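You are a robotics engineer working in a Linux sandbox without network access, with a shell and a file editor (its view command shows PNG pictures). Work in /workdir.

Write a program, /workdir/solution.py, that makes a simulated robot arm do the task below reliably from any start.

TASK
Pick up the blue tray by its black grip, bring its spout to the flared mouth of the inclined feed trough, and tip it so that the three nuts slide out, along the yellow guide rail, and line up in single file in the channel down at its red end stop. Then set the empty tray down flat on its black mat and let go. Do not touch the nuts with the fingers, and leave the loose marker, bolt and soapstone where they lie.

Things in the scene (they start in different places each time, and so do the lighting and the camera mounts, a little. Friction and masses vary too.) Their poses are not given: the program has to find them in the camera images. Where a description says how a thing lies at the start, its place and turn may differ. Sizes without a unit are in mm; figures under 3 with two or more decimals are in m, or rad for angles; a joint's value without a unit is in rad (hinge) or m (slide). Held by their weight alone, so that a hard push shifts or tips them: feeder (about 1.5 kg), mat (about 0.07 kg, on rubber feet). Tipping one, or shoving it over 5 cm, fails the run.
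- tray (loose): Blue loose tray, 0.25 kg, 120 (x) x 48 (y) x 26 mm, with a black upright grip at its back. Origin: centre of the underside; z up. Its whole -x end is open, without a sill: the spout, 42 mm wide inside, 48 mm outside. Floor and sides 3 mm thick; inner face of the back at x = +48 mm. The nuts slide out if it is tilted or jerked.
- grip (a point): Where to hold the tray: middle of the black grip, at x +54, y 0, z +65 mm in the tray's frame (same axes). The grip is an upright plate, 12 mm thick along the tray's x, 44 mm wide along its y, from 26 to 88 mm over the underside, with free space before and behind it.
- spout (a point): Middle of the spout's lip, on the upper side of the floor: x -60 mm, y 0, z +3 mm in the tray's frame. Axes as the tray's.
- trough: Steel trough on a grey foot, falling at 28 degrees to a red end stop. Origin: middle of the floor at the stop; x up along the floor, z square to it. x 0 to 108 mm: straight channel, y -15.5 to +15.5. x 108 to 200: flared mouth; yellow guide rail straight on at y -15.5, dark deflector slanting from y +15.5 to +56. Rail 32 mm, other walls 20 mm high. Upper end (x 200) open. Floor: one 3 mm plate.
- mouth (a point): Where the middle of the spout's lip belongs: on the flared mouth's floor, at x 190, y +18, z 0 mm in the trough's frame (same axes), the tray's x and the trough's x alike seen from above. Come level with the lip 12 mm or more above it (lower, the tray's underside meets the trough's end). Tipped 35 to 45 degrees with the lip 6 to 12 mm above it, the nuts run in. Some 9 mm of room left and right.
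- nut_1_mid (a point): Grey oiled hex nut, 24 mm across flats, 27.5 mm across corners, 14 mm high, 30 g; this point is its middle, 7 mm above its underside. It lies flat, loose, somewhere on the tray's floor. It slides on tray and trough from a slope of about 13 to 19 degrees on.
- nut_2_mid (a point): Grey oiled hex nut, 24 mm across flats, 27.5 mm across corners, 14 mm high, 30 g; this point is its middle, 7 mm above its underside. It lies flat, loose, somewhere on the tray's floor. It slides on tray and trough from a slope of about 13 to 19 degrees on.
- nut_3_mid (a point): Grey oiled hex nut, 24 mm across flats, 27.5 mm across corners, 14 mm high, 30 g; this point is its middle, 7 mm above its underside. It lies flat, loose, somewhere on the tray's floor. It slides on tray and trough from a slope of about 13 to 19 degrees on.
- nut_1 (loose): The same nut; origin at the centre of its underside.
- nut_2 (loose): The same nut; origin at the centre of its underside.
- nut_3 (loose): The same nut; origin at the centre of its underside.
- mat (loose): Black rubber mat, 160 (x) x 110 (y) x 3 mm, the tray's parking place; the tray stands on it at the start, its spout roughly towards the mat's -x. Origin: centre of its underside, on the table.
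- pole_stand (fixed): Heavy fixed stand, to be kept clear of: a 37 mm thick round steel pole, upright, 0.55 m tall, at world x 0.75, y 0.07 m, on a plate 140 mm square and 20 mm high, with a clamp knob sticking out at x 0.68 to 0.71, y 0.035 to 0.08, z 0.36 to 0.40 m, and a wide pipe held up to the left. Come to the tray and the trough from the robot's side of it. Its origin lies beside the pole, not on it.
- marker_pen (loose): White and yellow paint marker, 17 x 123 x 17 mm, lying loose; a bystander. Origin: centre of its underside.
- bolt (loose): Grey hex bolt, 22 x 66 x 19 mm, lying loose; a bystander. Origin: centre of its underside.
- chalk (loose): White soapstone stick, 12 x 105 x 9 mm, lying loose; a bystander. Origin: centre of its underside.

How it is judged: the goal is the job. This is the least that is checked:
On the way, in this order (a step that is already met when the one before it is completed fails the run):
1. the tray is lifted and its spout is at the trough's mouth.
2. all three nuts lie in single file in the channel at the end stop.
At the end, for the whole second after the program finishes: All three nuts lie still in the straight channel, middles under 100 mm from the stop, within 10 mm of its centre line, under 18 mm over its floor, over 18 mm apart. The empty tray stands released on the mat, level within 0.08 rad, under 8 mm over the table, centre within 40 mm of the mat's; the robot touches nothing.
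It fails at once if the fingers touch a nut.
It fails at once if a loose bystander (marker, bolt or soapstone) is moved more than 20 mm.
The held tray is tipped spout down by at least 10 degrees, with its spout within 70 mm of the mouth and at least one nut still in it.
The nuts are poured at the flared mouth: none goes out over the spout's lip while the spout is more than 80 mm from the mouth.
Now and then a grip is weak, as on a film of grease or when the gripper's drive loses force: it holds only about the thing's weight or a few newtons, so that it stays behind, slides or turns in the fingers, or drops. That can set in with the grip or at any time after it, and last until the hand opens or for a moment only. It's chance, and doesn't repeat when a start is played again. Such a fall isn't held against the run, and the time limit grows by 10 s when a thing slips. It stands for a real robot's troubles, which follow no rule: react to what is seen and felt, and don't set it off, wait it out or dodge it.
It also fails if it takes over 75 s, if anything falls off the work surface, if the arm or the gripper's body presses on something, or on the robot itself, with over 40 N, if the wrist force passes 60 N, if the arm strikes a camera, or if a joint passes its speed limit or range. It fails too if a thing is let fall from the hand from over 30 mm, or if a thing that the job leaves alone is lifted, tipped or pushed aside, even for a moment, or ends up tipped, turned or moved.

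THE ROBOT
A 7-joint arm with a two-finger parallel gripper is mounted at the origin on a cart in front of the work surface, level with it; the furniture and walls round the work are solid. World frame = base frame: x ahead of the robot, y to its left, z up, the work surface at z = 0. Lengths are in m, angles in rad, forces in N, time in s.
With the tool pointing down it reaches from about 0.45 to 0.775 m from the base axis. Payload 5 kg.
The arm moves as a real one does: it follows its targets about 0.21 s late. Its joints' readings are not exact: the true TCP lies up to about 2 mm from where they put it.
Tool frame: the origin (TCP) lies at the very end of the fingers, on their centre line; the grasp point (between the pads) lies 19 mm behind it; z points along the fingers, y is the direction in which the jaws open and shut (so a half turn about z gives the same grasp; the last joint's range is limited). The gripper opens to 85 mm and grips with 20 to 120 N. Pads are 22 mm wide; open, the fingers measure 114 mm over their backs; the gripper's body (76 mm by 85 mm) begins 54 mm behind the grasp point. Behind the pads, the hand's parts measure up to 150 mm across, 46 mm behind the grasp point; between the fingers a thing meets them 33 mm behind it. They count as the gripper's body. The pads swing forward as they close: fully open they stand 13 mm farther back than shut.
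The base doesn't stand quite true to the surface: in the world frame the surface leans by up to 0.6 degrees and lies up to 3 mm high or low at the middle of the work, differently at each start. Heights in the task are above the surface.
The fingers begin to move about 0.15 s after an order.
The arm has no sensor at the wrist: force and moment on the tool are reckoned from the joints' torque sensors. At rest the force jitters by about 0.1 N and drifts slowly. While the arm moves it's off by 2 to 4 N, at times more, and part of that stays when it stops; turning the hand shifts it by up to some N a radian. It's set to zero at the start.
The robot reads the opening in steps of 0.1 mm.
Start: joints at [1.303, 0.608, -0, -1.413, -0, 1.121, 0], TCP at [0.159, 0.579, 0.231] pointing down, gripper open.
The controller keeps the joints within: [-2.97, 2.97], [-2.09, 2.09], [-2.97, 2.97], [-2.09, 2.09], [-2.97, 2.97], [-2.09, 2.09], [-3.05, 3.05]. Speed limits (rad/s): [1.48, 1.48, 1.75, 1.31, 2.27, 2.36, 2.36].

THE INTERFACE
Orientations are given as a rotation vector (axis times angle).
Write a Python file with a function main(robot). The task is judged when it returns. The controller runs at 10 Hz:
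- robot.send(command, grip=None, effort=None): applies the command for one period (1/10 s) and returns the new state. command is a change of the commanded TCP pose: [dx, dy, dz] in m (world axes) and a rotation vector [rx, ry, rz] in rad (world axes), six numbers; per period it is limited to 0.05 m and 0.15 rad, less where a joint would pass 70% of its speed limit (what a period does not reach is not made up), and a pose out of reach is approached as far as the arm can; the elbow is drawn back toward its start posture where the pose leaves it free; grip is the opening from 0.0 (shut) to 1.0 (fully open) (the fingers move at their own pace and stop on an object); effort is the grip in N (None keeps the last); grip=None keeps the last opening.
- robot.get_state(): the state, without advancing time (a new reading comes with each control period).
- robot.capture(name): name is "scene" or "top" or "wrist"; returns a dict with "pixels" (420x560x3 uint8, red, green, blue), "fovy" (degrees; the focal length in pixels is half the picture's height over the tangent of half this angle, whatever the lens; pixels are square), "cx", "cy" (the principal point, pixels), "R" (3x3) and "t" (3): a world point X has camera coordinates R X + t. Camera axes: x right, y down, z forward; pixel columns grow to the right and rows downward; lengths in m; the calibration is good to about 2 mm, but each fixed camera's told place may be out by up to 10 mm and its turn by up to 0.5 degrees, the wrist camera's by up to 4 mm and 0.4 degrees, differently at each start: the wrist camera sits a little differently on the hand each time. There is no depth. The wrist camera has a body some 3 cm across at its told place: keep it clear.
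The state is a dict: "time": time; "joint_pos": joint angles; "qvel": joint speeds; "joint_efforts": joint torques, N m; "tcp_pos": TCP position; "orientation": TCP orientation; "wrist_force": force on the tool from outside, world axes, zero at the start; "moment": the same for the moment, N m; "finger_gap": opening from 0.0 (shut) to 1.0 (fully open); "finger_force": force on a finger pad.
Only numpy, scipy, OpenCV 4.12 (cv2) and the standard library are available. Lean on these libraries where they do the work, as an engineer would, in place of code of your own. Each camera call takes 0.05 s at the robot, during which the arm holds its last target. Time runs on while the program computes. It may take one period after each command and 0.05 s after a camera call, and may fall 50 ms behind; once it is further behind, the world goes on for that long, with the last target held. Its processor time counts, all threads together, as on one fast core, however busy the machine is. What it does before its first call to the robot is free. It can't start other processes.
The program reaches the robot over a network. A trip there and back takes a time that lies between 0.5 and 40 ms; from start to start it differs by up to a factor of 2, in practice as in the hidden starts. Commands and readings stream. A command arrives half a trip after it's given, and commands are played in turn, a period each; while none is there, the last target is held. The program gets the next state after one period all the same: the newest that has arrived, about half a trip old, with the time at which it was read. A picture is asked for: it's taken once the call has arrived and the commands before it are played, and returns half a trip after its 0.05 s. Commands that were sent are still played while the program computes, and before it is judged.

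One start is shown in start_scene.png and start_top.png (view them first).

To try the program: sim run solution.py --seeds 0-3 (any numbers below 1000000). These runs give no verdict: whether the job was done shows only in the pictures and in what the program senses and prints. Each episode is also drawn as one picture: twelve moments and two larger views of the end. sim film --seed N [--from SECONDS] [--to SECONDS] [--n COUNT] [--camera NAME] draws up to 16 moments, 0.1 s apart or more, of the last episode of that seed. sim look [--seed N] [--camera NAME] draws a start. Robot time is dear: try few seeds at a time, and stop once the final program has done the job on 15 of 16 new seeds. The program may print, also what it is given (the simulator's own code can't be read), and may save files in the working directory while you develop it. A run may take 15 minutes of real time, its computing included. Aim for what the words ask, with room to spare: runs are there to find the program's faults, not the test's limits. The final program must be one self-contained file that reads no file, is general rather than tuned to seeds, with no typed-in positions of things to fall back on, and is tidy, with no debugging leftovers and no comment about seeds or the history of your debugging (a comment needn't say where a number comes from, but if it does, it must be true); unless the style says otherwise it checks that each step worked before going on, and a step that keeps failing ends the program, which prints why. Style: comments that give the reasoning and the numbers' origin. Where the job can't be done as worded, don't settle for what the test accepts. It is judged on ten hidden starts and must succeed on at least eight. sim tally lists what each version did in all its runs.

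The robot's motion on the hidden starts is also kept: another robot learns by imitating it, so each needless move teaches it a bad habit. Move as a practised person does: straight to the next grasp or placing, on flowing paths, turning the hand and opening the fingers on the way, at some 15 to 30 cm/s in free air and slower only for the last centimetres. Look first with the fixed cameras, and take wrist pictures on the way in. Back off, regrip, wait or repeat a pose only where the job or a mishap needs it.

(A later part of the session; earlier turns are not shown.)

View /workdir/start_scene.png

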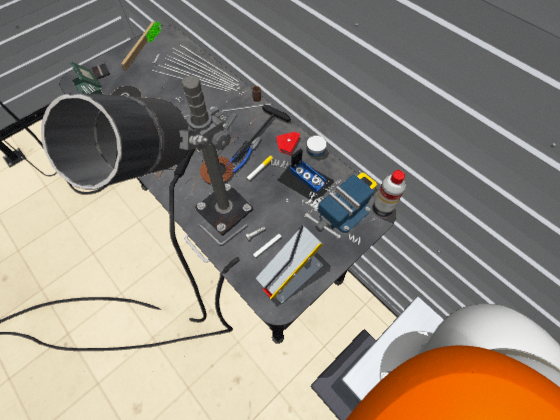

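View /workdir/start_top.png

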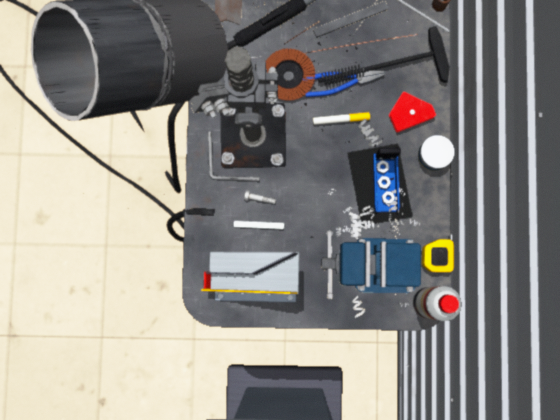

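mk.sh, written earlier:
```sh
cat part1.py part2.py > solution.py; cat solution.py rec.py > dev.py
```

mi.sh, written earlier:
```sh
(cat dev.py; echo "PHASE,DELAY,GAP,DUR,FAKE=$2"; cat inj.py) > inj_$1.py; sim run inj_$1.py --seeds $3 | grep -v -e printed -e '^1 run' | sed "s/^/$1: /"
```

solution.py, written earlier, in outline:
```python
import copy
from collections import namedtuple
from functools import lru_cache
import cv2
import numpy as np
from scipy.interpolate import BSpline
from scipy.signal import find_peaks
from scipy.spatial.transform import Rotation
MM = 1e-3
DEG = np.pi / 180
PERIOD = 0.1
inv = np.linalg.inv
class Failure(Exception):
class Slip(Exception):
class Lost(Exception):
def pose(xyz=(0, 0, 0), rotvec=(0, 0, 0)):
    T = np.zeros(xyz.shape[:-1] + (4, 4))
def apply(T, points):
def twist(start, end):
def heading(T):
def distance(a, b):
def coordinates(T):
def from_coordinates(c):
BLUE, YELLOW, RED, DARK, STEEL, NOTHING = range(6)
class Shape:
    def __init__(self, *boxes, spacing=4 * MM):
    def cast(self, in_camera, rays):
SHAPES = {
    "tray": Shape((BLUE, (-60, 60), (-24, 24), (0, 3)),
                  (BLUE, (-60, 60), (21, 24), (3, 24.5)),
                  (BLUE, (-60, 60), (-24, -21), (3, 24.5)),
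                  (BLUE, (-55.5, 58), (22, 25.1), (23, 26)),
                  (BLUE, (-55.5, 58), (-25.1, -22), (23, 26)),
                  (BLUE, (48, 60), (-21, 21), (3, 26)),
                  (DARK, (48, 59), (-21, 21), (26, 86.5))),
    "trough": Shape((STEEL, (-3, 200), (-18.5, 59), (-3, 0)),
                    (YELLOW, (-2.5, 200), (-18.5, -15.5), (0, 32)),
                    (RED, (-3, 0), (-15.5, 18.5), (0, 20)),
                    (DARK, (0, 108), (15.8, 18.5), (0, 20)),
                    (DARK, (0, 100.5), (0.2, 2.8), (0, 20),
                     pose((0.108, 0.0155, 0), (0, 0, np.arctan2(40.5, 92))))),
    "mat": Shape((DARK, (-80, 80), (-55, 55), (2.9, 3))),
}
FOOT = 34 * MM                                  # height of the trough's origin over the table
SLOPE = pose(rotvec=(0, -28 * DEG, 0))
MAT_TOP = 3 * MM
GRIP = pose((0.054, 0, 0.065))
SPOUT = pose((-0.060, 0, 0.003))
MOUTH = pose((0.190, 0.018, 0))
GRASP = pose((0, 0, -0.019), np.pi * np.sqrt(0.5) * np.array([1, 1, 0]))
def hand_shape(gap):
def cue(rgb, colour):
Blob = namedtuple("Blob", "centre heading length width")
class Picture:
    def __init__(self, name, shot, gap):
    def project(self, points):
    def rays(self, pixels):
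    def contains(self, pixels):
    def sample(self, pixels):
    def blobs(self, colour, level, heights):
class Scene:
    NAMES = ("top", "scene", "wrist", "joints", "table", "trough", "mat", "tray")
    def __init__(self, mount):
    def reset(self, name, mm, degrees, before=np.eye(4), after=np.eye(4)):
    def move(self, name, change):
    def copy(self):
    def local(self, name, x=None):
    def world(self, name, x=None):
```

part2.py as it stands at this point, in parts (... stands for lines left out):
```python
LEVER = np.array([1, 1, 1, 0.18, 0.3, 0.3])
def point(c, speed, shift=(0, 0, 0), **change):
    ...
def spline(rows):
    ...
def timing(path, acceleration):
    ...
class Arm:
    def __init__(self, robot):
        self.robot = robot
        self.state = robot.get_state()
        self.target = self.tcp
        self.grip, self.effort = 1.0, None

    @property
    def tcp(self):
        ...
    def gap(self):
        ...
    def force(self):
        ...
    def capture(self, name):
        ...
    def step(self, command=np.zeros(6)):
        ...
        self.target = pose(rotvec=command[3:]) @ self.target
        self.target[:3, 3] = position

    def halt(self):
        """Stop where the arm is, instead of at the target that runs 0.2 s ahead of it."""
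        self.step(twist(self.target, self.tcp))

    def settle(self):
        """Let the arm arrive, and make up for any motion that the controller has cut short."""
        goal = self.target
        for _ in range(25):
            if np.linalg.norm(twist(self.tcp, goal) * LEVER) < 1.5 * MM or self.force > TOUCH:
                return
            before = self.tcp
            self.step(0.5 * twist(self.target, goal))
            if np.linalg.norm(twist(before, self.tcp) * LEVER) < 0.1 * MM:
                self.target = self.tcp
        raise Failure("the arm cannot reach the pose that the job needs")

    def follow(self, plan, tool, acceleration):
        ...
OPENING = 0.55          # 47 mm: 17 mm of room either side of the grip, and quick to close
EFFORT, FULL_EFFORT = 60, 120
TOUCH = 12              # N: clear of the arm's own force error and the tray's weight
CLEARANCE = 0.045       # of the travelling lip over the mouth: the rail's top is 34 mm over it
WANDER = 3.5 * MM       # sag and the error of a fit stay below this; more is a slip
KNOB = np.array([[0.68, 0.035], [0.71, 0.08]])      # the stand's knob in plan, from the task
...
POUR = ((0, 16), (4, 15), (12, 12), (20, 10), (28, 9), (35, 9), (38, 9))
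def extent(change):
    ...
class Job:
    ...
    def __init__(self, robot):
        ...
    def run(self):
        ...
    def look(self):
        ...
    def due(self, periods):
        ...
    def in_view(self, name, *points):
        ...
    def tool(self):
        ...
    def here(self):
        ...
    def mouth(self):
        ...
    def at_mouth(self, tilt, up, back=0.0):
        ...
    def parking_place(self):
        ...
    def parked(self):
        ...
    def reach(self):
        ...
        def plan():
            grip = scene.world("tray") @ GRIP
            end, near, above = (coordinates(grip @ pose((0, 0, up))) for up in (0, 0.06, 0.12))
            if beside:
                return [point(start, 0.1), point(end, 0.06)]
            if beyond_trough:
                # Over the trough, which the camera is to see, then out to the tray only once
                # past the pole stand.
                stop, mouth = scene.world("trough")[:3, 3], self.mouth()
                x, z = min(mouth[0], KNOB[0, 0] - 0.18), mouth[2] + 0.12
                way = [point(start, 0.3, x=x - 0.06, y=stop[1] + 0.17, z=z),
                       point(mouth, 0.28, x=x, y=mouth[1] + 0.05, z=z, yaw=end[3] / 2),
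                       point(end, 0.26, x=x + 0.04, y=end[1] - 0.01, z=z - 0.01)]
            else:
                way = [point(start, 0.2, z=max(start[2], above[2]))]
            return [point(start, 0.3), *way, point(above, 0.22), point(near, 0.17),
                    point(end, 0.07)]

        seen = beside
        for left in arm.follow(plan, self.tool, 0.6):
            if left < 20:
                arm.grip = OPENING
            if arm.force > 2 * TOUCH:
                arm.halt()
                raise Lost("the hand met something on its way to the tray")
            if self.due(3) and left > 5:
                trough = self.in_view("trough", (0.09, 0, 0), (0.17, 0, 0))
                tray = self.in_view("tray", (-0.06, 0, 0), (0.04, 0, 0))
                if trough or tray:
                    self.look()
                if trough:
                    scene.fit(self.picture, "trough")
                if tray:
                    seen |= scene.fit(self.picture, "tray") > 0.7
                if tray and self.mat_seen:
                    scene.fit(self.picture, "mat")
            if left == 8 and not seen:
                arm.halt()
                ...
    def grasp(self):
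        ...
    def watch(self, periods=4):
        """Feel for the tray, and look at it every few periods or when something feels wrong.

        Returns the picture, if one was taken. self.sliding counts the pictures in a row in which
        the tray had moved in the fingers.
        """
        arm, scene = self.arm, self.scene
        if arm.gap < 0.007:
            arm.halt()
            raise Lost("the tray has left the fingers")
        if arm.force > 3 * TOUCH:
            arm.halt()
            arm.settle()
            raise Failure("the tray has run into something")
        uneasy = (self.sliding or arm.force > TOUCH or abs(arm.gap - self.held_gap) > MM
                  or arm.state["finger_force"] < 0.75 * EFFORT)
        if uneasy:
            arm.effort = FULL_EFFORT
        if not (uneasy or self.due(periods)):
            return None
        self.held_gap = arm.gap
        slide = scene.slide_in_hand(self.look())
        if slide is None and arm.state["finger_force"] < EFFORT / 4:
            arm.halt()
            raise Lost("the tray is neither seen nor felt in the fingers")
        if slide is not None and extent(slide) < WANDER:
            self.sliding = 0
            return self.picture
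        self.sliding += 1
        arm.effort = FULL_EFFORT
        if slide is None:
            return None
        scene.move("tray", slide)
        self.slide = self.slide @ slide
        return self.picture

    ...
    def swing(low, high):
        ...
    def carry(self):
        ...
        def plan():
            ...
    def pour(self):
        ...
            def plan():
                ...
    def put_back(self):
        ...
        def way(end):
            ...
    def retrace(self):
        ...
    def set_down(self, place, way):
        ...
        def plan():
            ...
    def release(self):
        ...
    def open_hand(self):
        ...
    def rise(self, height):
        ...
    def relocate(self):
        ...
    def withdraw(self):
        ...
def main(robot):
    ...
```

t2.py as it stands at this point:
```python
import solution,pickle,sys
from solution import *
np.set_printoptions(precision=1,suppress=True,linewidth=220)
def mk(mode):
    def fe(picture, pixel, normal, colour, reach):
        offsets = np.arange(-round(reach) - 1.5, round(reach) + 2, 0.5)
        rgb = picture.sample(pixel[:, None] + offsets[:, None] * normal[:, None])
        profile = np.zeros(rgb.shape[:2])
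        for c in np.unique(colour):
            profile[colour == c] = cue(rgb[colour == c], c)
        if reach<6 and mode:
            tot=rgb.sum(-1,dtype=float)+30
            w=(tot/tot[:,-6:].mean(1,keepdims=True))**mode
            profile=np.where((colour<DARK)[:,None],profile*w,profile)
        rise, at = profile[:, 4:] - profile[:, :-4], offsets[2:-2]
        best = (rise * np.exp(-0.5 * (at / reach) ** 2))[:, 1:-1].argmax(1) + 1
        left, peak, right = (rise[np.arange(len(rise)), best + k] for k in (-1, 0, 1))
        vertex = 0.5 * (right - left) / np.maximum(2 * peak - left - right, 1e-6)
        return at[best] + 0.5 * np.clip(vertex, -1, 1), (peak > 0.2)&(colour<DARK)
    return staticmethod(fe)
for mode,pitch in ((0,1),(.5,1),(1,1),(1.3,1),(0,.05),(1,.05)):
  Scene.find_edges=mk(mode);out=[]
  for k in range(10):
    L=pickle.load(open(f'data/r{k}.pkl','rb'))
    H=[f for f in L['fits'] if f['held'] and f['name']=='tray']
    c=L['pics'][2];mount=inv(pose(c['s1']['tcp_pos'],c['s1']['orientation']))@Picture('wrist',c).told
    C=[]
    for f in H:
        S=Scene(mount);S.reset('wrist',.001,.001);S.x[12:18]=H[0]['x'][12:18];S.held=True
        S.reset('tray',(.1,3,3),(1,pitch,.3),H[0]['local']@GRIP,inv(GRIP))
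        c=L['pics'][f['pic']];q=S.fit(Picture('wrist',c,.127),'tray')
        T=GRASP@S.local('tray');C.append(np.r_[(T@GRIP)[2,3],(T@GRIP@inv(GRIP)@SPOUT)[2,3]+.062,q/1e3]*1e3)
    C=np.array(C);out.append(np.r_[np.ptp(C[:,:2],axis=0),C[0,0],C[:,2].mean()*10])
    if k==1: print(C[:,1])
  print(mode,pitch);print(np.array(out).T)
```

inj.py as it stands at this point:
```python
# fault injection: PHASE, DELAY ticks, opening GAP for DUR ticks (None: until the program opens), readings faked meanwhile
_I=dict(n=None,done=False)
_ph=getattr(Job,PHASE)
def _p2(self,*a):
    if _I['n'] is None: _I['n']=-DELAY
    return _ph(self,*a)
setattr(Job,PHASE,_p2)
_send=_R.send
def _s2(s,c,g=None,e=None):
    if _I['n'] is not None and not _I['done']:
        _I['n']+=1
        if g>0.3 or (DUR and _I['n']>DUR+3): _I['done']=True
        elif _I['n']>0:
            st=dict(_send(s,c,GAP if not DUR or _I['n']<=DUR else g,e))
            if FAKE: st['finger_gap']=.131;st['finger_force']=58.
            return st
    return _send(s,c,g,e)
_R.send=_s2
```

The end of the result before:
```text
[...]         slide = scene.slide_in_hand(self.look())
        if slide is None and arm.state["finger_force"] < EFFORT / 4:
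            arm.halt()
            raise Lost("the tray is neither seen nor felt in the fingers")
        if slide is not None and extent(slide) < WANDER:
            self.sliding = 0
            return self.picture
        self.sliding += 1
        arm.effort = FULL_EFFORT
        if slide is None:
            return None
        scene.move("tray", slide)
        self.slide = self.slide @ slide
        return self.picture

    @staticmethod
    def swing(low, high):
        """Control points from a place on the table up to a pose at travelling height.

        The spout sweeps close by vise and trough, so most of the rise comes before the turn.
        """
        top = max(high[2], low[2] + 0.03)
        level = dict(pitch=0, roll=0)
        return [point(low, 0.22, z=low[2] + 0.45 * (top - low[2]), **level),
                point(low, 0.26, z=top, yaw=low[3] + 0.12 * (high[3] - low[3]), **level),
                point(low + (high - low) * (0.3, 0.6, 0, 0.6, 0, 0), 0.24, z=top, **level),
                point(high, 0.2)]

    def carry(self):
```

```bash
cd /workdir; python3 - <<'E'
s=open('part2.py').read()
def rep(a,b):
    global s
    assert s.count(a)==1,a
    s=s.replace(a,b)
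rep('''        if arm.force > 3 * TOUCH:
            arm.halt()
            arm.settle()
            raise Failure("the tray has run into something")
        uneasy = (self.sliding or arm.force > TOUCH or abs(arm.gap - self.held_gap) > MM
                  or arm.state["finger_force"] < 0.75 * EFFORT)
''','''        uneasy = (self.sliding or arm.force > TOUCH or abs(arm.gap - self.held_gap) > MM
                  or arm.state["finger_force"] < 0.75 * EFFORT)
        if arm.force > 2 * TOUCH:
            arm.give_way()
''')
rep('''    def settle(self):''','''    def give_way(self):
        """Stop and draw back 4 mm from whatever presses on the hand."""
        away = 4 * MM * np.asarray(self.state["wrist_force"]) / self.force
        self.step(twist(self.target, self.tcp) + np.r_[away, 0, 0, 0])
        self.knocks += 1
        if self.knocks > 6:
            raise Failure("the hand keeps running into something")

    def settle(self):''')
rep('''        self.grip, self.effort = 1.0, None
''','''        self.grip, self.effort = 1.0, None
        self.knocks = 0
''')
rep('''                arm.halt()
                raise Lost("the hand met''','''                arm.give_way()
                raise Lost("the hand met''')
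open('part2.py','w').write(s)
E
sh mk.sh; cat > t8.py <<'E'
import pickle,time
from solution import *
np.set_printoptions(precision=1,suppress=True,linewidth=220)
for k in list(range(19)):
    L=pickle.load(open(f'data/r{k}.pkl','rb'))
    H=[f for f in L['fits'] if f['held'] and f['name']=='tray']
    c=L['pics'][2];mount=inv(pose(c['s1']['tcp_pos'],c['s1']['orientation']))@Picture('wrist',c,1).told
    S=Scene(mount);S.x[12:18]=H[0]['x'][12:18];S.reset('wrist',.01,.001,S.local('wrist'));S.held=True;S.reset('tray',(.7,2,1.5),.5,H[0]['local']@GRIP,inv(GRIP))
    P=[Picture('wrist',L['pics'][i],L['pics'][i]['s1']['finger_gap']) for i in sorted({f['pic'] for f in H})];S.fit(P[0],'tray')
    t=time.time();r=[S.slide_in_hand(p) for p in P[1:]];t=(time.time()-t)/len(P)
    print(k,'%.3f'%t,np.array([extent(x)*1e3 if x is not None else -1 for x in r]))
E
OMP_NUM_THREADS=1 python3 t8.py
```

```text
0 0.005 [0.7 1.6 1.7 1.8 1.6 1.6 1.9 1.9 2.  1.8 2.5 2.4 2.4 2.3 2.1 2.1 2.2 2.3 2.1 2. ]
1 0.004 [0.8 5.3 5.3 5.4 5.4 5.5 5.6 5.6 5.6 5.9 6.1 5.9 6.  6.  6.  5.6 5.3 5.4 5.5 5.5]
2 0.004 [1.  1.1 1.  0.9 0.9 0.8 0.9 1.  1.1 1.  1.1 1.1 1.1 1.1 1.  1.1 0.9 1.  1.2 1. ]
3 0.004 [0.7 1.2 1.5 1.2 1.9 2.2 2.  1.9 2.2 2.3 2.2 1.9 2.3 2.1 2.1 2.  1.9 2.4 2.4 2.5 1.6 1.9 1.6]
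4 0.004 [1.5 1.9 1.7 1.6 1.8 1.9 2.  2.1 2.1 2.1 2.4 2.5 2.5 2.5 2.3 2.3 2.2 2.1 2.  2.2]
5 0.004 [0.8 0.8 1.2 1.2 1.1 1.5 1.6 1.6 1.3 1.  1.3 1.5 1.5 1.1 1.1 1.  1.2 1. ]
6 0.004 [1.5 1.5 1.6 1.6 1.8 1.9 1.7 1.9 1.9 1.8 2.4 2.4 2.6 2.6 2.2 2.3 2.6 2.5 2.5 2.3]
7 0.004 [1.1 1.2 1.5 1.5 1.5 1.2 1.1 1.3 1.5 1.5 1.9 1.6 1.7 1.7 1.6 1.7 1.5 1.4 1.4 1.7 1.7]
8 0.006 [0.7 1.  0.8 0.9 1.2 1.2 1.1 1.2 3.2 1.3 1.7 1.8 1.4 1.5 1.  1.2 1. ]
9 0.005 [1.  1.  0.9 1.1 0.9 0.9 1.2 1.2 1.1 1.4 1.6 1.6 1.6 1.3 1.3 1.2 1.5 1.4]
10 0.004 [0.8 1.4 1.4 1.5 1.6 1.7 1.8 1.7 1.7 1.7 1.8 1.9 2.  2.  1.9 2.  2.1 1.9 2.1 2.  1.7]
11 0.004 [0.3 0.3 0.4 0.5 0.6 1.1 0.9 1.2 1.5 1.3 0.9 1.9 1.9 1.8 1.8 1.7 1.8 1.5 1.4 1.3 1.1]
12 0.004 [0.2 0.3 0.7 0.7 0.3 0.3 0.6 0.3 0.6 0.8 0.6 0.8 0.6 0.6 0.6 0.6 0.6 1.1 0.4 0.3 0.8]
13 0.004 [0.1 0.5 0.6 0.6 0.6 0.7 0.8 0.9 1.  1.  0.9 1.1 1.  1.  1.  0.8 1.  0.9 0.7 0.8 0.7]
14 0.004 [0.3 0.6 0.4 0.6 0.6 0.7 0.8 0.9 0.9 0.9 0.7 0.8 1.  0.9 1.  0.8 1.  0.9 1.  0.9 0.7]
15 0.004 [0.6 0.8 1.1 1.2 0.9 0.9 1.  1.1 1.1 1.1 1.  1.5 1.6 1.6 1.6 1.4 1.5 1.5 1.8 1.2 1.5]
16 0.004 [0.4 0.8 1.  1.  1.1 1.1 1.2 0.9 1.1 1.2 1.2 1.3 1.2 1.1 1.3 1.3 1.3 1.1 1.4 1.3 1.2 1.1 1.3 1.2 1.1]
17 0.005 [0.4 0.7 0.8 0.9 1.  0.9 1.1 1.2 1.1 1.1 1.1 1.5 1.1 1.1 1.1 1.3 1.2 1.1 1.3 1.1 1.1]
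18 0.005 [ 4.  29.1 49.5 51.9  2.3  2.2  4.8  4.7  4.8  4.9  5.   5.2  5.4  5.2  5.6  5.6  5.5  5.6  5.2  5.4  5.4  5.3  5.2  5.3  5.   4.8  4.8  5.1]
```

```bash
cd /workdir; sed -i "s/st\['finger_force'\]=58\./st['finger_force']=58. if FAKE is True else FAKE/" inj.py
(sh mi.sh A "'carry',0,.3,None,True" 24 > oA &  sh mi.sh E "'carry',3,.2,1,False" 25 > oE & sh mi.sh G "'carry',14,0.,1,8." 26 > oG & sh mi.sh F "'pour',0,.2,1,False" 3 > oF; wait); cat oA oE oG oF
```

```text
A: seed 24: ran (19.11 s, 0.07 s of it while the program computed)
A:   peaks (forces smoothed over 0.04 s; joint_speed as a share of its limit): {'wrist_N': 9.31, 'joint_speed': 0.56}
A:     the tray is slipping: setting it down to grip it anew
A:     Done: three nuts in the channel, the tray on its mat.
A:     slid [(6.0, 1, 4.5, True), (6.2, 2, 13.1, True)]
A:     log 22 reach@0.0 grasp@5.2 carry@5.7 carry!@6.2=Slip('the tray is slipping') retrace@6.2 release@6.4 reach@6.5 grasp@6.8 carry@7.3 pour@10.6 put_back@12.6 release@16.6 withdraw@16.9 nuts_in_channel@17.6=3
A: seed 24 drawn, picture: /workdir/pics/film_38_24.png
E: seed 25: ran (21.63 s, 0.06 s of it while the program computed)
E:   peaks (forces smoothed over 0.04 s; joint_speed as a share of its limit): {'wrist_N': 18.64, 'joint_speed': 0.58}
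E:     the tray is slipping: setting it down to grip it anew
E:     Done: three nuts in the channel, the tray on its mat.
E:     slid [(6.5, 1, 8.5, True), (6.6, 2, 28.2, True)]
E:     log 24 reach@0.0 grasp@5.3 carry@5.8 carry!@6.5=Slip('the tray is slipping') retrace@6.5 release@7.3 reach@7.6 grasp@8.2 carry@8.7 pour@12.6 put_back@14.5 release@19.1 withdraw@19.4 nuts_in_channel@20.1=4 nuts_in_channel@20.1=3
E: seed 25 drawn, picture: /workdir/pics/film_36_25.png
G: seed 26: ran (16.76 s, 0.07 s of it while the program computed)
G:   peaks (forces smoothed over 0.04 s; joint_speed as a share of its limit): {'wrist_N': 30.49, 'joint_speed': 0.54}
G:     Done: three nuts in the channel, the tray on its mat.
G:     slid []
G:     log 23 reach@0.0 grasp@5.0 carry@5.5 pour@8.5 put_back@10.5 release@14.2 withdraw@14.5 nuts_in_channel@15.3=3
G: seed 26 drawn, picture: /workdir/pics/film_37_26.png
F: seed 3: ran (18.08 s, 0.12 s of it while the program computed)
F:   peaks (forces smoothed over 0.04 s; joint_speed as a share of its limit): {'wrist_N': 8.96, 'joint_speed': 0.57}
F:     Done: three nuts in the channel, the tray on its mat.
F:     slid [(9.5, 1, 7.9, True), (9.6, 2, 15.2, True), (10.2, 1, 18.0, True), (14.6, 1, 18.4, True)]
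F:     log 21 reach@0.0 grasp@5.2 carry@5.8 pour@9.3 put_back@11.3 release@15.5 withdraw@15.8 nuts_in_channel@16.6=3
F: seed 3 drawn, picture: /workdir/pics/film_39_3.png
```

```bash
cd /workdir; python3 show.py 23 s 5 15 | cut -c1-110 | awk 'NR<12 || NR>68 || (NR>18&&NR<26)'; python3 show.py 23 f 0 20 | cut -c1-140 | grep -v 'tray H' ;python3 show.py 23 f 5 20 | cut -c1-140 | grep  'tray H'; python3 show.py 21 p 8.8 12
```

View /workdir/z.png

```text
5.06 [ 677.6 -112.    52.2] v 0 w 0.00 0.0 60 gap 46.7 F 0.0 [ 1.1  2.4 -1.4] [-0.12, 1.03, -0.08, -1.15, 0.09
5.16 [ 677.7 -111.9   48.6] v 0 w 0.00 0.0 60 gap 42.1 F 0.0 [ 0.6  1.5 -0.9] [-0.13, 1.03, -0.08, -1.15, 0.09
5.26 [ 677.7 -111.8   47.1] v 0 w 0.00 0.0 60 gap 27.3 F 0.0 [ 1.   1.4 -0.7] [-0.13, 1.03, -0.07, -1.15, 0.08
5.36 [ 677.8 -111.8   46.6] v 0 w 0.00 0.0 60 gap 12.4 F 0.3 [ 0.1  1.1 -1.3] [-0.13, 1.03, -0.07, -1.15, 0.08
5.46 [ 677.9 -111.8   46.6] v 0 w 0.00 0.0 60 gap 11.2 F 59.6 [-1.   1.2  5.1] [-0.13, 1.03, -0.07, -1.15, 0.0
5.62 [ 677.9 -111.8   46.6] v 32 w 0.01 0.0 60 gap 11.2 F 59.5 [-0.7  1.3  3.6] [-0.13, 1.03, -0.06, -1.15, 0.
5.72 [ 677.7 -111.8   47.4] v 58 w 0.01 0.0 60 gap 11.2 F 58.4 [-0.4  0.9 -4.5] [-0.13, 1.03, -0.06, -1.15, 0.
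5.82 [ 677.6 -111.8   50.6] v 87 w 0.02 0.0 60 gap 11.2 F 58.4 [ 0.2 -0.  -6.1] [-0.13, 1.03, -0.06, -1.15, 0.
5.97 [ 677.8 -111.8   59.4] v 105 w 0.03 0.0 60 gap 11.2 F 58.4 [-0.6  0.2 -6.4] [-0.14, 1.01, -0.06, -1.15, 0
6.08 [ 677.7 -111.8   65.9] v 127 w 0.05 0.0 60 gap 11.2 F 58.4 [-0.7  2.9 -6.6] [-0.14, 1.0, -0.06, -1.15, 0.
6.17 [ 677.8 -111.8   75.5] v 150 w 0.08 0.0 60 gap 11.2 F 58.4 [ 1.1  1.9 -5.5] [-0.14, 0.99, -0.05, -1.16, 0
7.15 [ 658.2 -111.6  201.5] v 123 w 1.14 0.0 60 gap 11.2 F 58.3 [ 2.6 -1.4 -5.4] [-0.1, 0.79, -0.12, -1.19, 0.
7.25 [ 649.  -111.4  205. ] v 138 w 1.04 0.0 60 gap 11.2 F 58.3 [ 1.7  1.2 -4.8] [-0.09, 0.76, -0.14, -1.22, 0
7.41 [ 632.1 -111.2  207.2] v 149 w 0.95 0.0 120 gap 10.5 F 116.7 [ 1.1  0.7 -5.4] [-0.07, 0.73, -0.17, -1.29,
7.58 [ 616.1 -111.   207.6] v 154 w 0.87 0.0 120 gap 10.5 F 116.9 [ 3.2  2.1 -5.7] [-0.06, 0.69, -0.19, -1.35,
7.74 [ 600.7 -110.6  207.3] v 154 w 0.79 0.0 120 gap 10.5 F 117.0 [ 0.5  1.5 -4.9] [-0.05, 0.66, -0.2, -1.41, 
7.91 [ 585.4 -109.6  206.3] v 150 w 0.70 0.0 120 gap 10.5 F 117.0 [ 2.3  0.5 -6.3] [-0.04, 0.63, -0.22, -1.46,
8.01 [ 575.9 -108.5  204.8] v 126 w 0.49 0.0 120 gap 10.5 F 117.0 [ 0.4 -0.8 -4.1] [-0.03, 0.61, -0.22, -1.5, 
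13.14 [ 679.8 -105.4  155.8] v 189 w 0.13 0.0 120 gap 10.4 F 137.2 [ 0.9  2.  -3.1] [-0.21, 0.88, 0.1, -1.13, 
13.24 [ 680.2 -105.5  136.9] v 167 w 0.08 0.0 120 gap 10.4 F 137.2 [ 0.6  1.1 -4.4] [-0.21, 0.91, 0.1, -1.14, 
13.41 [ 680.2 -105.4  110.2] v 143 w 0.04 0.0 120 gap 10.4 F 137.2 [ 0.8 -0.2 -3.7] [-0.21, 0.94, 0.09, -1.15,
13.51 [ 680.4 -105.4   98.7] v 118 w 0.02 0.0 120 gap 10.4 F 137.2 [ 1.3  2.3 -4.5] [-0.21, 0.96, 0.09, -1.15,
13.61 [ 680.4 -105.4   86.7] v 95 w 0.01 0.0 120 gap 10.4 F 137.2 [ 0.   1.6 -4.5] [-0.2, 0.97, 0.09, -1.16, -
13.71 [ 680.3 -105.3   75.6] v 74 w 0.01 0.0 120 gap 10.4 F 137.2 [-1.6  0.3 -6.5] [-0.2, 0.99, 0.09, -1.16, -
13.81 [ 680.3 -105.3   66.1] v 57 w 0.00 0.0 120 gap 10.4 F 137.2 [ 0.1  0.8 -3.7] [-0.2, 1.0, 0.08, -1.16, -0
13.91 [ 680.2 -105.3   58.5] v 42 w 0.00 0.0 120 gap 10.4 F 137.2 [ 0.4  0.9 -5. ] [-0.2, 1.01, 0.08, -1.16, -
14.01 [ 680.2 -105.3   52.6] v 19 w 0.00 0.0 120 gap 10.4 F 137.2 [-0.3  2.3 -3.3] [-0.2, 1.02, 0.08, -1.16, -
14.11 [ 680.2 -105.3   48.5] v 0 w 0.00 0.0 120 gap 10.4 F 137.2 [ 2.1  0.5 -2.8] [-0.2, 1.03, 0.07, -1.16, -0
14.21 [ 680.3 -105.3   46.7] v 0 w 0.00 0.0 120 gap 10.4 F 140.2 [-2.3  2.7 16.3] [-0.19, 1.03, 0.07, -1.16, -
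14.31 [ 680.4 -105.4   46.5] v 0 w 0.00 0.55 120 gap 10.4 F 141.7 [-6.   3.7 26.5] [-0.19, 1.03, 0.07, -1.15, 
14.41 [ 680.5 -105.4   46.1] v 0 w 0.00 0.55 120 gap 15.1 F 0.0 [ 0.1  2.3 -1.8] [-0.19, 1.03, 0.07, -1.15, -0
14.51 [ 680.3 -105.3   45.3] v 0 w 0.00 0.55 120 gap 29.7 F 0.0 [-0.1  1.2 -1.4] [-0.19, 1.03, 0.06, -1.16, -0
14.68 [ 680.3 -105.3   45.2] v 29 w 0.00 0.55 120 gap 46.7 F 0.0 [ 0.1  0.4 -2. ] [-0.19, 1.03, 0.06, -1.16, -
14.78 [ 680.2 -105.3   46.3] v 87 w 0.00 0.55 120 gap 46.7 F 0.0 [ 0.1  0.5 -2. ] [-0.19, 1.03, 0.06, -1.16, -
14.88 [ 680.2 -105.3   50.5] v 144 w 0.00 0.55 120 gap 46.7 F 0.0 [-0.3 -0.1 -4. ] [-0.19, 1.02, 0.06, -1.16, 
14.97 [ 680.2 -105.3   59.4] v 180 w 0.00 0.55 120 gap 46.7 F 0.0 [ 1.8  2.1 -4.3] [-0.19, 1.01, 0.06, -1.16, 
2 0.17 top trough  0.97 [479.9 202.8  34. ] [-82.4 -28.   -0.1] sd [7.6 7.7 1.5] cam [0. 0. 0.] dz 0.2
2 0.17 scene trough  0.92 [481.4 206.8  33.2] [-82.3 -28.1  -0.1] sd [5.5 5.4 1.5] cam [0. 0. 0.] dz 0.0
2 0.17 top tray  0.68 [616.5 -81.5   2.9] [-200.    -0.     0.1] sd [4.9 4.9 0.5] cam [0. 0. 0.] dz -0.1
2 0.17 scene tray  0.75 [616.6 -81.5   3.4] [-199.9    0.1    0.2] sd [4.9 4.9 0.5] cam [0. 0. 0.] dz -0.9
2 0.17 top tray  0.98 [618.1 -82.3   2.5] [-20.    0.   -0.1] sd [4.9 4.9 0.5] cam [0. 0. 0.] dz -0.0
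2 0.17 scene tray  0.97 [618.6 -82.3   2.5] [-19.9   0.   -0.2] sd [4.9 4.9 0.5] cam [0. 0. 0.] dz -0.6
2 0.17 top mat  0.92 [620.2 -77.3  -3.3] [-16.2   0.2  -0.1] sd [4.4 4.4 0.1] cam [0. 0. 0.] dz -0.2
2 0.17 top mat  0.92 [620.3 -77.2  -3.3] [-16.1   0.3  -0.1] sd [4.4 4.4 0.1] cam [0. 0. 0.] dz -0.2
3 2.81 wrist trough  0.92 [485.9 197.1  32.1] [-82.6 -28.   -0.2] sd [2.5 2.4 1.3] cam [-1.9 -2.5 -0.1] dz -0.2
4 3.17 wrist trough  0.94 [486.4 196.6  32.2] [-82.6 -28.   -0.2] sd [2.4 2.4 1.3] cam [-2.2 -2.6  0.1] dz -0.2
4 3.17 wrist tray  0.80 [623.3 -93.8   2.1] [-20.1   0.1  -0.1] sd [2.5 2.5 0.5] cam [-2.1 -2.5  0.5] dz -0.7
4 3.17 wrist mat  0.77 [624.5 -87.9  -2. ] [-16.5   0.2   0. ] sd [2.4 2.5 0.1] cam [-2.4 -2.2  0.6] dz -0.5
5 3.54 wrist tray  0.89 [623.4 -95.4   1.5] [-20.2   0.1   0. ] sd [2.4 2.4 0.5] cam [-2.5 -2.1  0.8] dz -0.9
5 3.54 wrist mat  0.75 [624.8 -88.9  -3.5] [-16.2   0.3   0.2] sd [2.4 2.4 0.1] cam [-2.5 -1.6  0.2] dz 0.3
6 3.90 wrist tray  0.78 [625.2 -95.3   0.6] [-19.8   0.2   0.2] sd [2.3 2.3 0.5] cam [-1.5 -1.5  0.2] dz 0.0
6 3.90 wrist mat  0.72 [628.1 -88.6  -2.9] [-16.    0.2   0.2] sd [2.3 2.3 0.1] cam [-0.9 -1.1  0.2] dz 0.1
7 4.26 wrist tray  0.91 [626.7 -94.7   1.1] [-19.6   0.2   0.2] sd [2.2 2.3 0.4] cam [-0.7 -1.4  0.2] dz -0.2
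7 4.26 wrist mat  0.80 [628.5 -86.5  -3.5] [-15.9   0.3   0.3] sd [2.2 2.2 0.1] cam [-0.3 -1.8 -0. ] dz 0.2
9 5.88 wrist trough H 0.00 [488.1 196.6  32.2] [-82.2 -27.6  -0.2] sd [1.9 1.3 0.9] cam [ 0.2 -1.9  0.7] dz 0.1
10 6.23 wrist trough H 0.00 [488.1 196.6  32.2] [-82.2 -27.6  -0.2] sd [1.9 1.3 0.9] cam [ 0.2 -1.9  0.7] dz 0.1
11 6.59 wrist trough H 0.00 [488.1 196.6  32.2] [-82.2 -27.6  -0.2] sd [1.9 1.3 0.9] cam [ 0.2 -1.9  0.7] dz 0.1
12 6.95 wrist trough H 0.00 [488.1 196.6  32.2] [-82.2 -27.6  -0.2] sd [1.9 1.3 0.9] cam [ 0.2 -1.9  0.7] dz 0.1
13 7.31 wrist trough H 0.00 [488.1 196.6  32.2] [-82.2 -27.6  -0.2] sd [1.9 1.3 0.9] cam [ 0.2 -1.9  0.7] dz 0.1
14 7.47 wrist trough H 0.92 [488.5 197.2  32.3] [-82.1 -27.6  -0.2] sd [1.4 1.1 0.9] cam [ 0.2 -2.4  0.6] dz 0.2
15 7.64 wrist trough H 0.75 [488.7 197.7  32.3] [-82.1 -27.6  -0.1] sd [1.2 1.  0.9] cam [ 0.3 -2.8  0.4] dz 0.2
16 7.81 wrist trough H 1.00 [488.9 198.2  32.1] [-82.1 -27.6  -0.1] sd [1.  1.  0.8] cam [ 0.4 -3.3  0.3] dz -0.0
30 14.57 wrist tray  0.90 [629.6 -85.5   0.4] [-19.7   0.7   0.3] sd [0.9 1.1 0.7] cam [ 0.3 -3.3  0.3] dz -0.3
[(10.5, 0.0)]
8 5.52 wrist tray H 0.95 [-0.   0.2  0.4] [ 0.4  0.5 -0.2] sd [0.7 2.  1.2] cam [ 0.2 -1.9  0.7] dz 0.1
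9 5.88 wrist tray H 0.94 [-0.   0.4 -0. ] [ 0.4  0.7 -0.4] sd [0.2 0.4 0.8] cam [-0.  0. -0.] dz 0.1
10 6.23 wrist tray H 0.95 [-0.   0.2 -0.3] [ 0.4  0.7 -0.4] sd [0.2 0.5 0.8] cam [-0.  0. -0.] dz 0.1
11 6.59 wrist tray H 0.94 [ 0.   0.2 -0.4] [ 0.4  0.6 -0.3] sd [0.2 0.5 0.8] cam [-0.  0. -0.] dz 0.1
12 6.95 wrist tray H 0.94 [-0.   0.2 -0.4] [ 0.4  0.6 -0.4] sd [0.2 0.5 0.8] cam [-0.  0. -0.] dz 0.1
13 7.31 wrist tray H 0.90 [-0.   0.2 -0.5] [ 0.5  0.7 -0.4] sd [0.2 0.5 0.8] cam [-0.  0. -0.] dz 0.1
14 7.47 wrist tray H 0.95 [-0.1  0.2 -0.7] [ 0.5  0.7 -0.4] sd [0.2 0.5 0.8] cam [-0.  0. -0.] dz 0.1
15 7.64 wrist tray H 0.99 [ 0.   0.7 -0.7] [ 0.5  0.7 -0.4] sd [0.2 0.5 0.8] cam [ 0.  0. -0.] dz 0.2
16 7.81 wrist tray H 0.95 [ 0.1  1.1 -0.8] [ 0.5  0.7 -0.3] sd [0.2 0.5 0.7] cam [ 0. -0. -0.] dz 0.2
17 8.18 wrist tray H 0.91 [ 0.3  1.7 -0.7] [ 0.4  0.7 -0.4] sd [0.2 0.5 0.7] cam [ 0. -0. -0.] dz -0.0
18 8.54 wrist tray H 0.92 [ 0.3  1.7 -0.7] [ 0.4  0.6 -0.4] sd [0.2 0.5 0.7] cam [-0. -0. -0.] dz -0.0
19 9.01 wrist tray H 0.91 [ 0.3  1.7 -0.6] [ 0.5  0.6 -0.4] sd [0.2 0.5 0.7] cam [-0. -0. -0.] dz -0.0
20 9.47 wrist tray H 0.93 [ 0.3  1.6 -0.8] [ 0.5  0.6 -0.4] sd [0.2 0.5 0.8] cam [ 0. -0. -0.] dz -0.0
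21 9.93 wrist tray H 0.84 [ 0.2  1.5 -0.7] [ 0.6  0.6 -0.5] sd [0.2 0.5 0.7] cam [ 0. -0. -0.] dz -0.0
22 10.38 wrist tray H 0.85 [ 0.2  1.5 -0.7] [ 0.7  0.8 -0.4] sd [0.2 0.5 0.8] cam [ 0. -0. -0.] dz -0.0
23 10.54 wrist tray H 0.80 [ 0.2  1.5 -0.8] [ 0.7  0.8 -0.4] sd [0.2 0.5 0.8] cam [ 0. -0. -0.] dz -0.0
24 11.00 wrist tray H 0.83 [ 0.2  1.5 -0.7] [ 0.7  0.8 -0.4] sd [0.2 0.5 0.8] cam [ 0. -0. -0.] dz -0.0
25 11.46 wrist tray H 0.89 [ 0.2  1.4 -0.7] [ 0.5  0.8 -0.5] sd [0.2 0.5 0.7] cam [ 0. -0. -0.] dz -0.0
26 11.92 wrist tray H 0.89 [ 0.2  1.5 -0.8] [ 0.6  0.8 -0.5] sd [0.2 0.5 0.8] cam [ 0. -0. -0.] dz -0.0
27 12.38 wrist tray H 0.96 [ 0.2  1.6 -0.6] [ 0.6  0.8 -0.4] sd [0.2 0.5 0.8] cam [ 0. -0. -0.] dz -0.0
28 12.84 wrist tray H 0.94 [ 0.3  1.6 -0.7] [ 0.7  0.8 -0.4] sd [0.2 0.5 0.7] cam [-0. -0. -0.] dz -0.0
29 13.31 wrist tray H 0.94 [ 0.3  1.7 -0.6] [ 0.6  0.8 -0.4] sd [0.2 0.5 0.8] cam [-0. -0. -0.] dz -0.0
```

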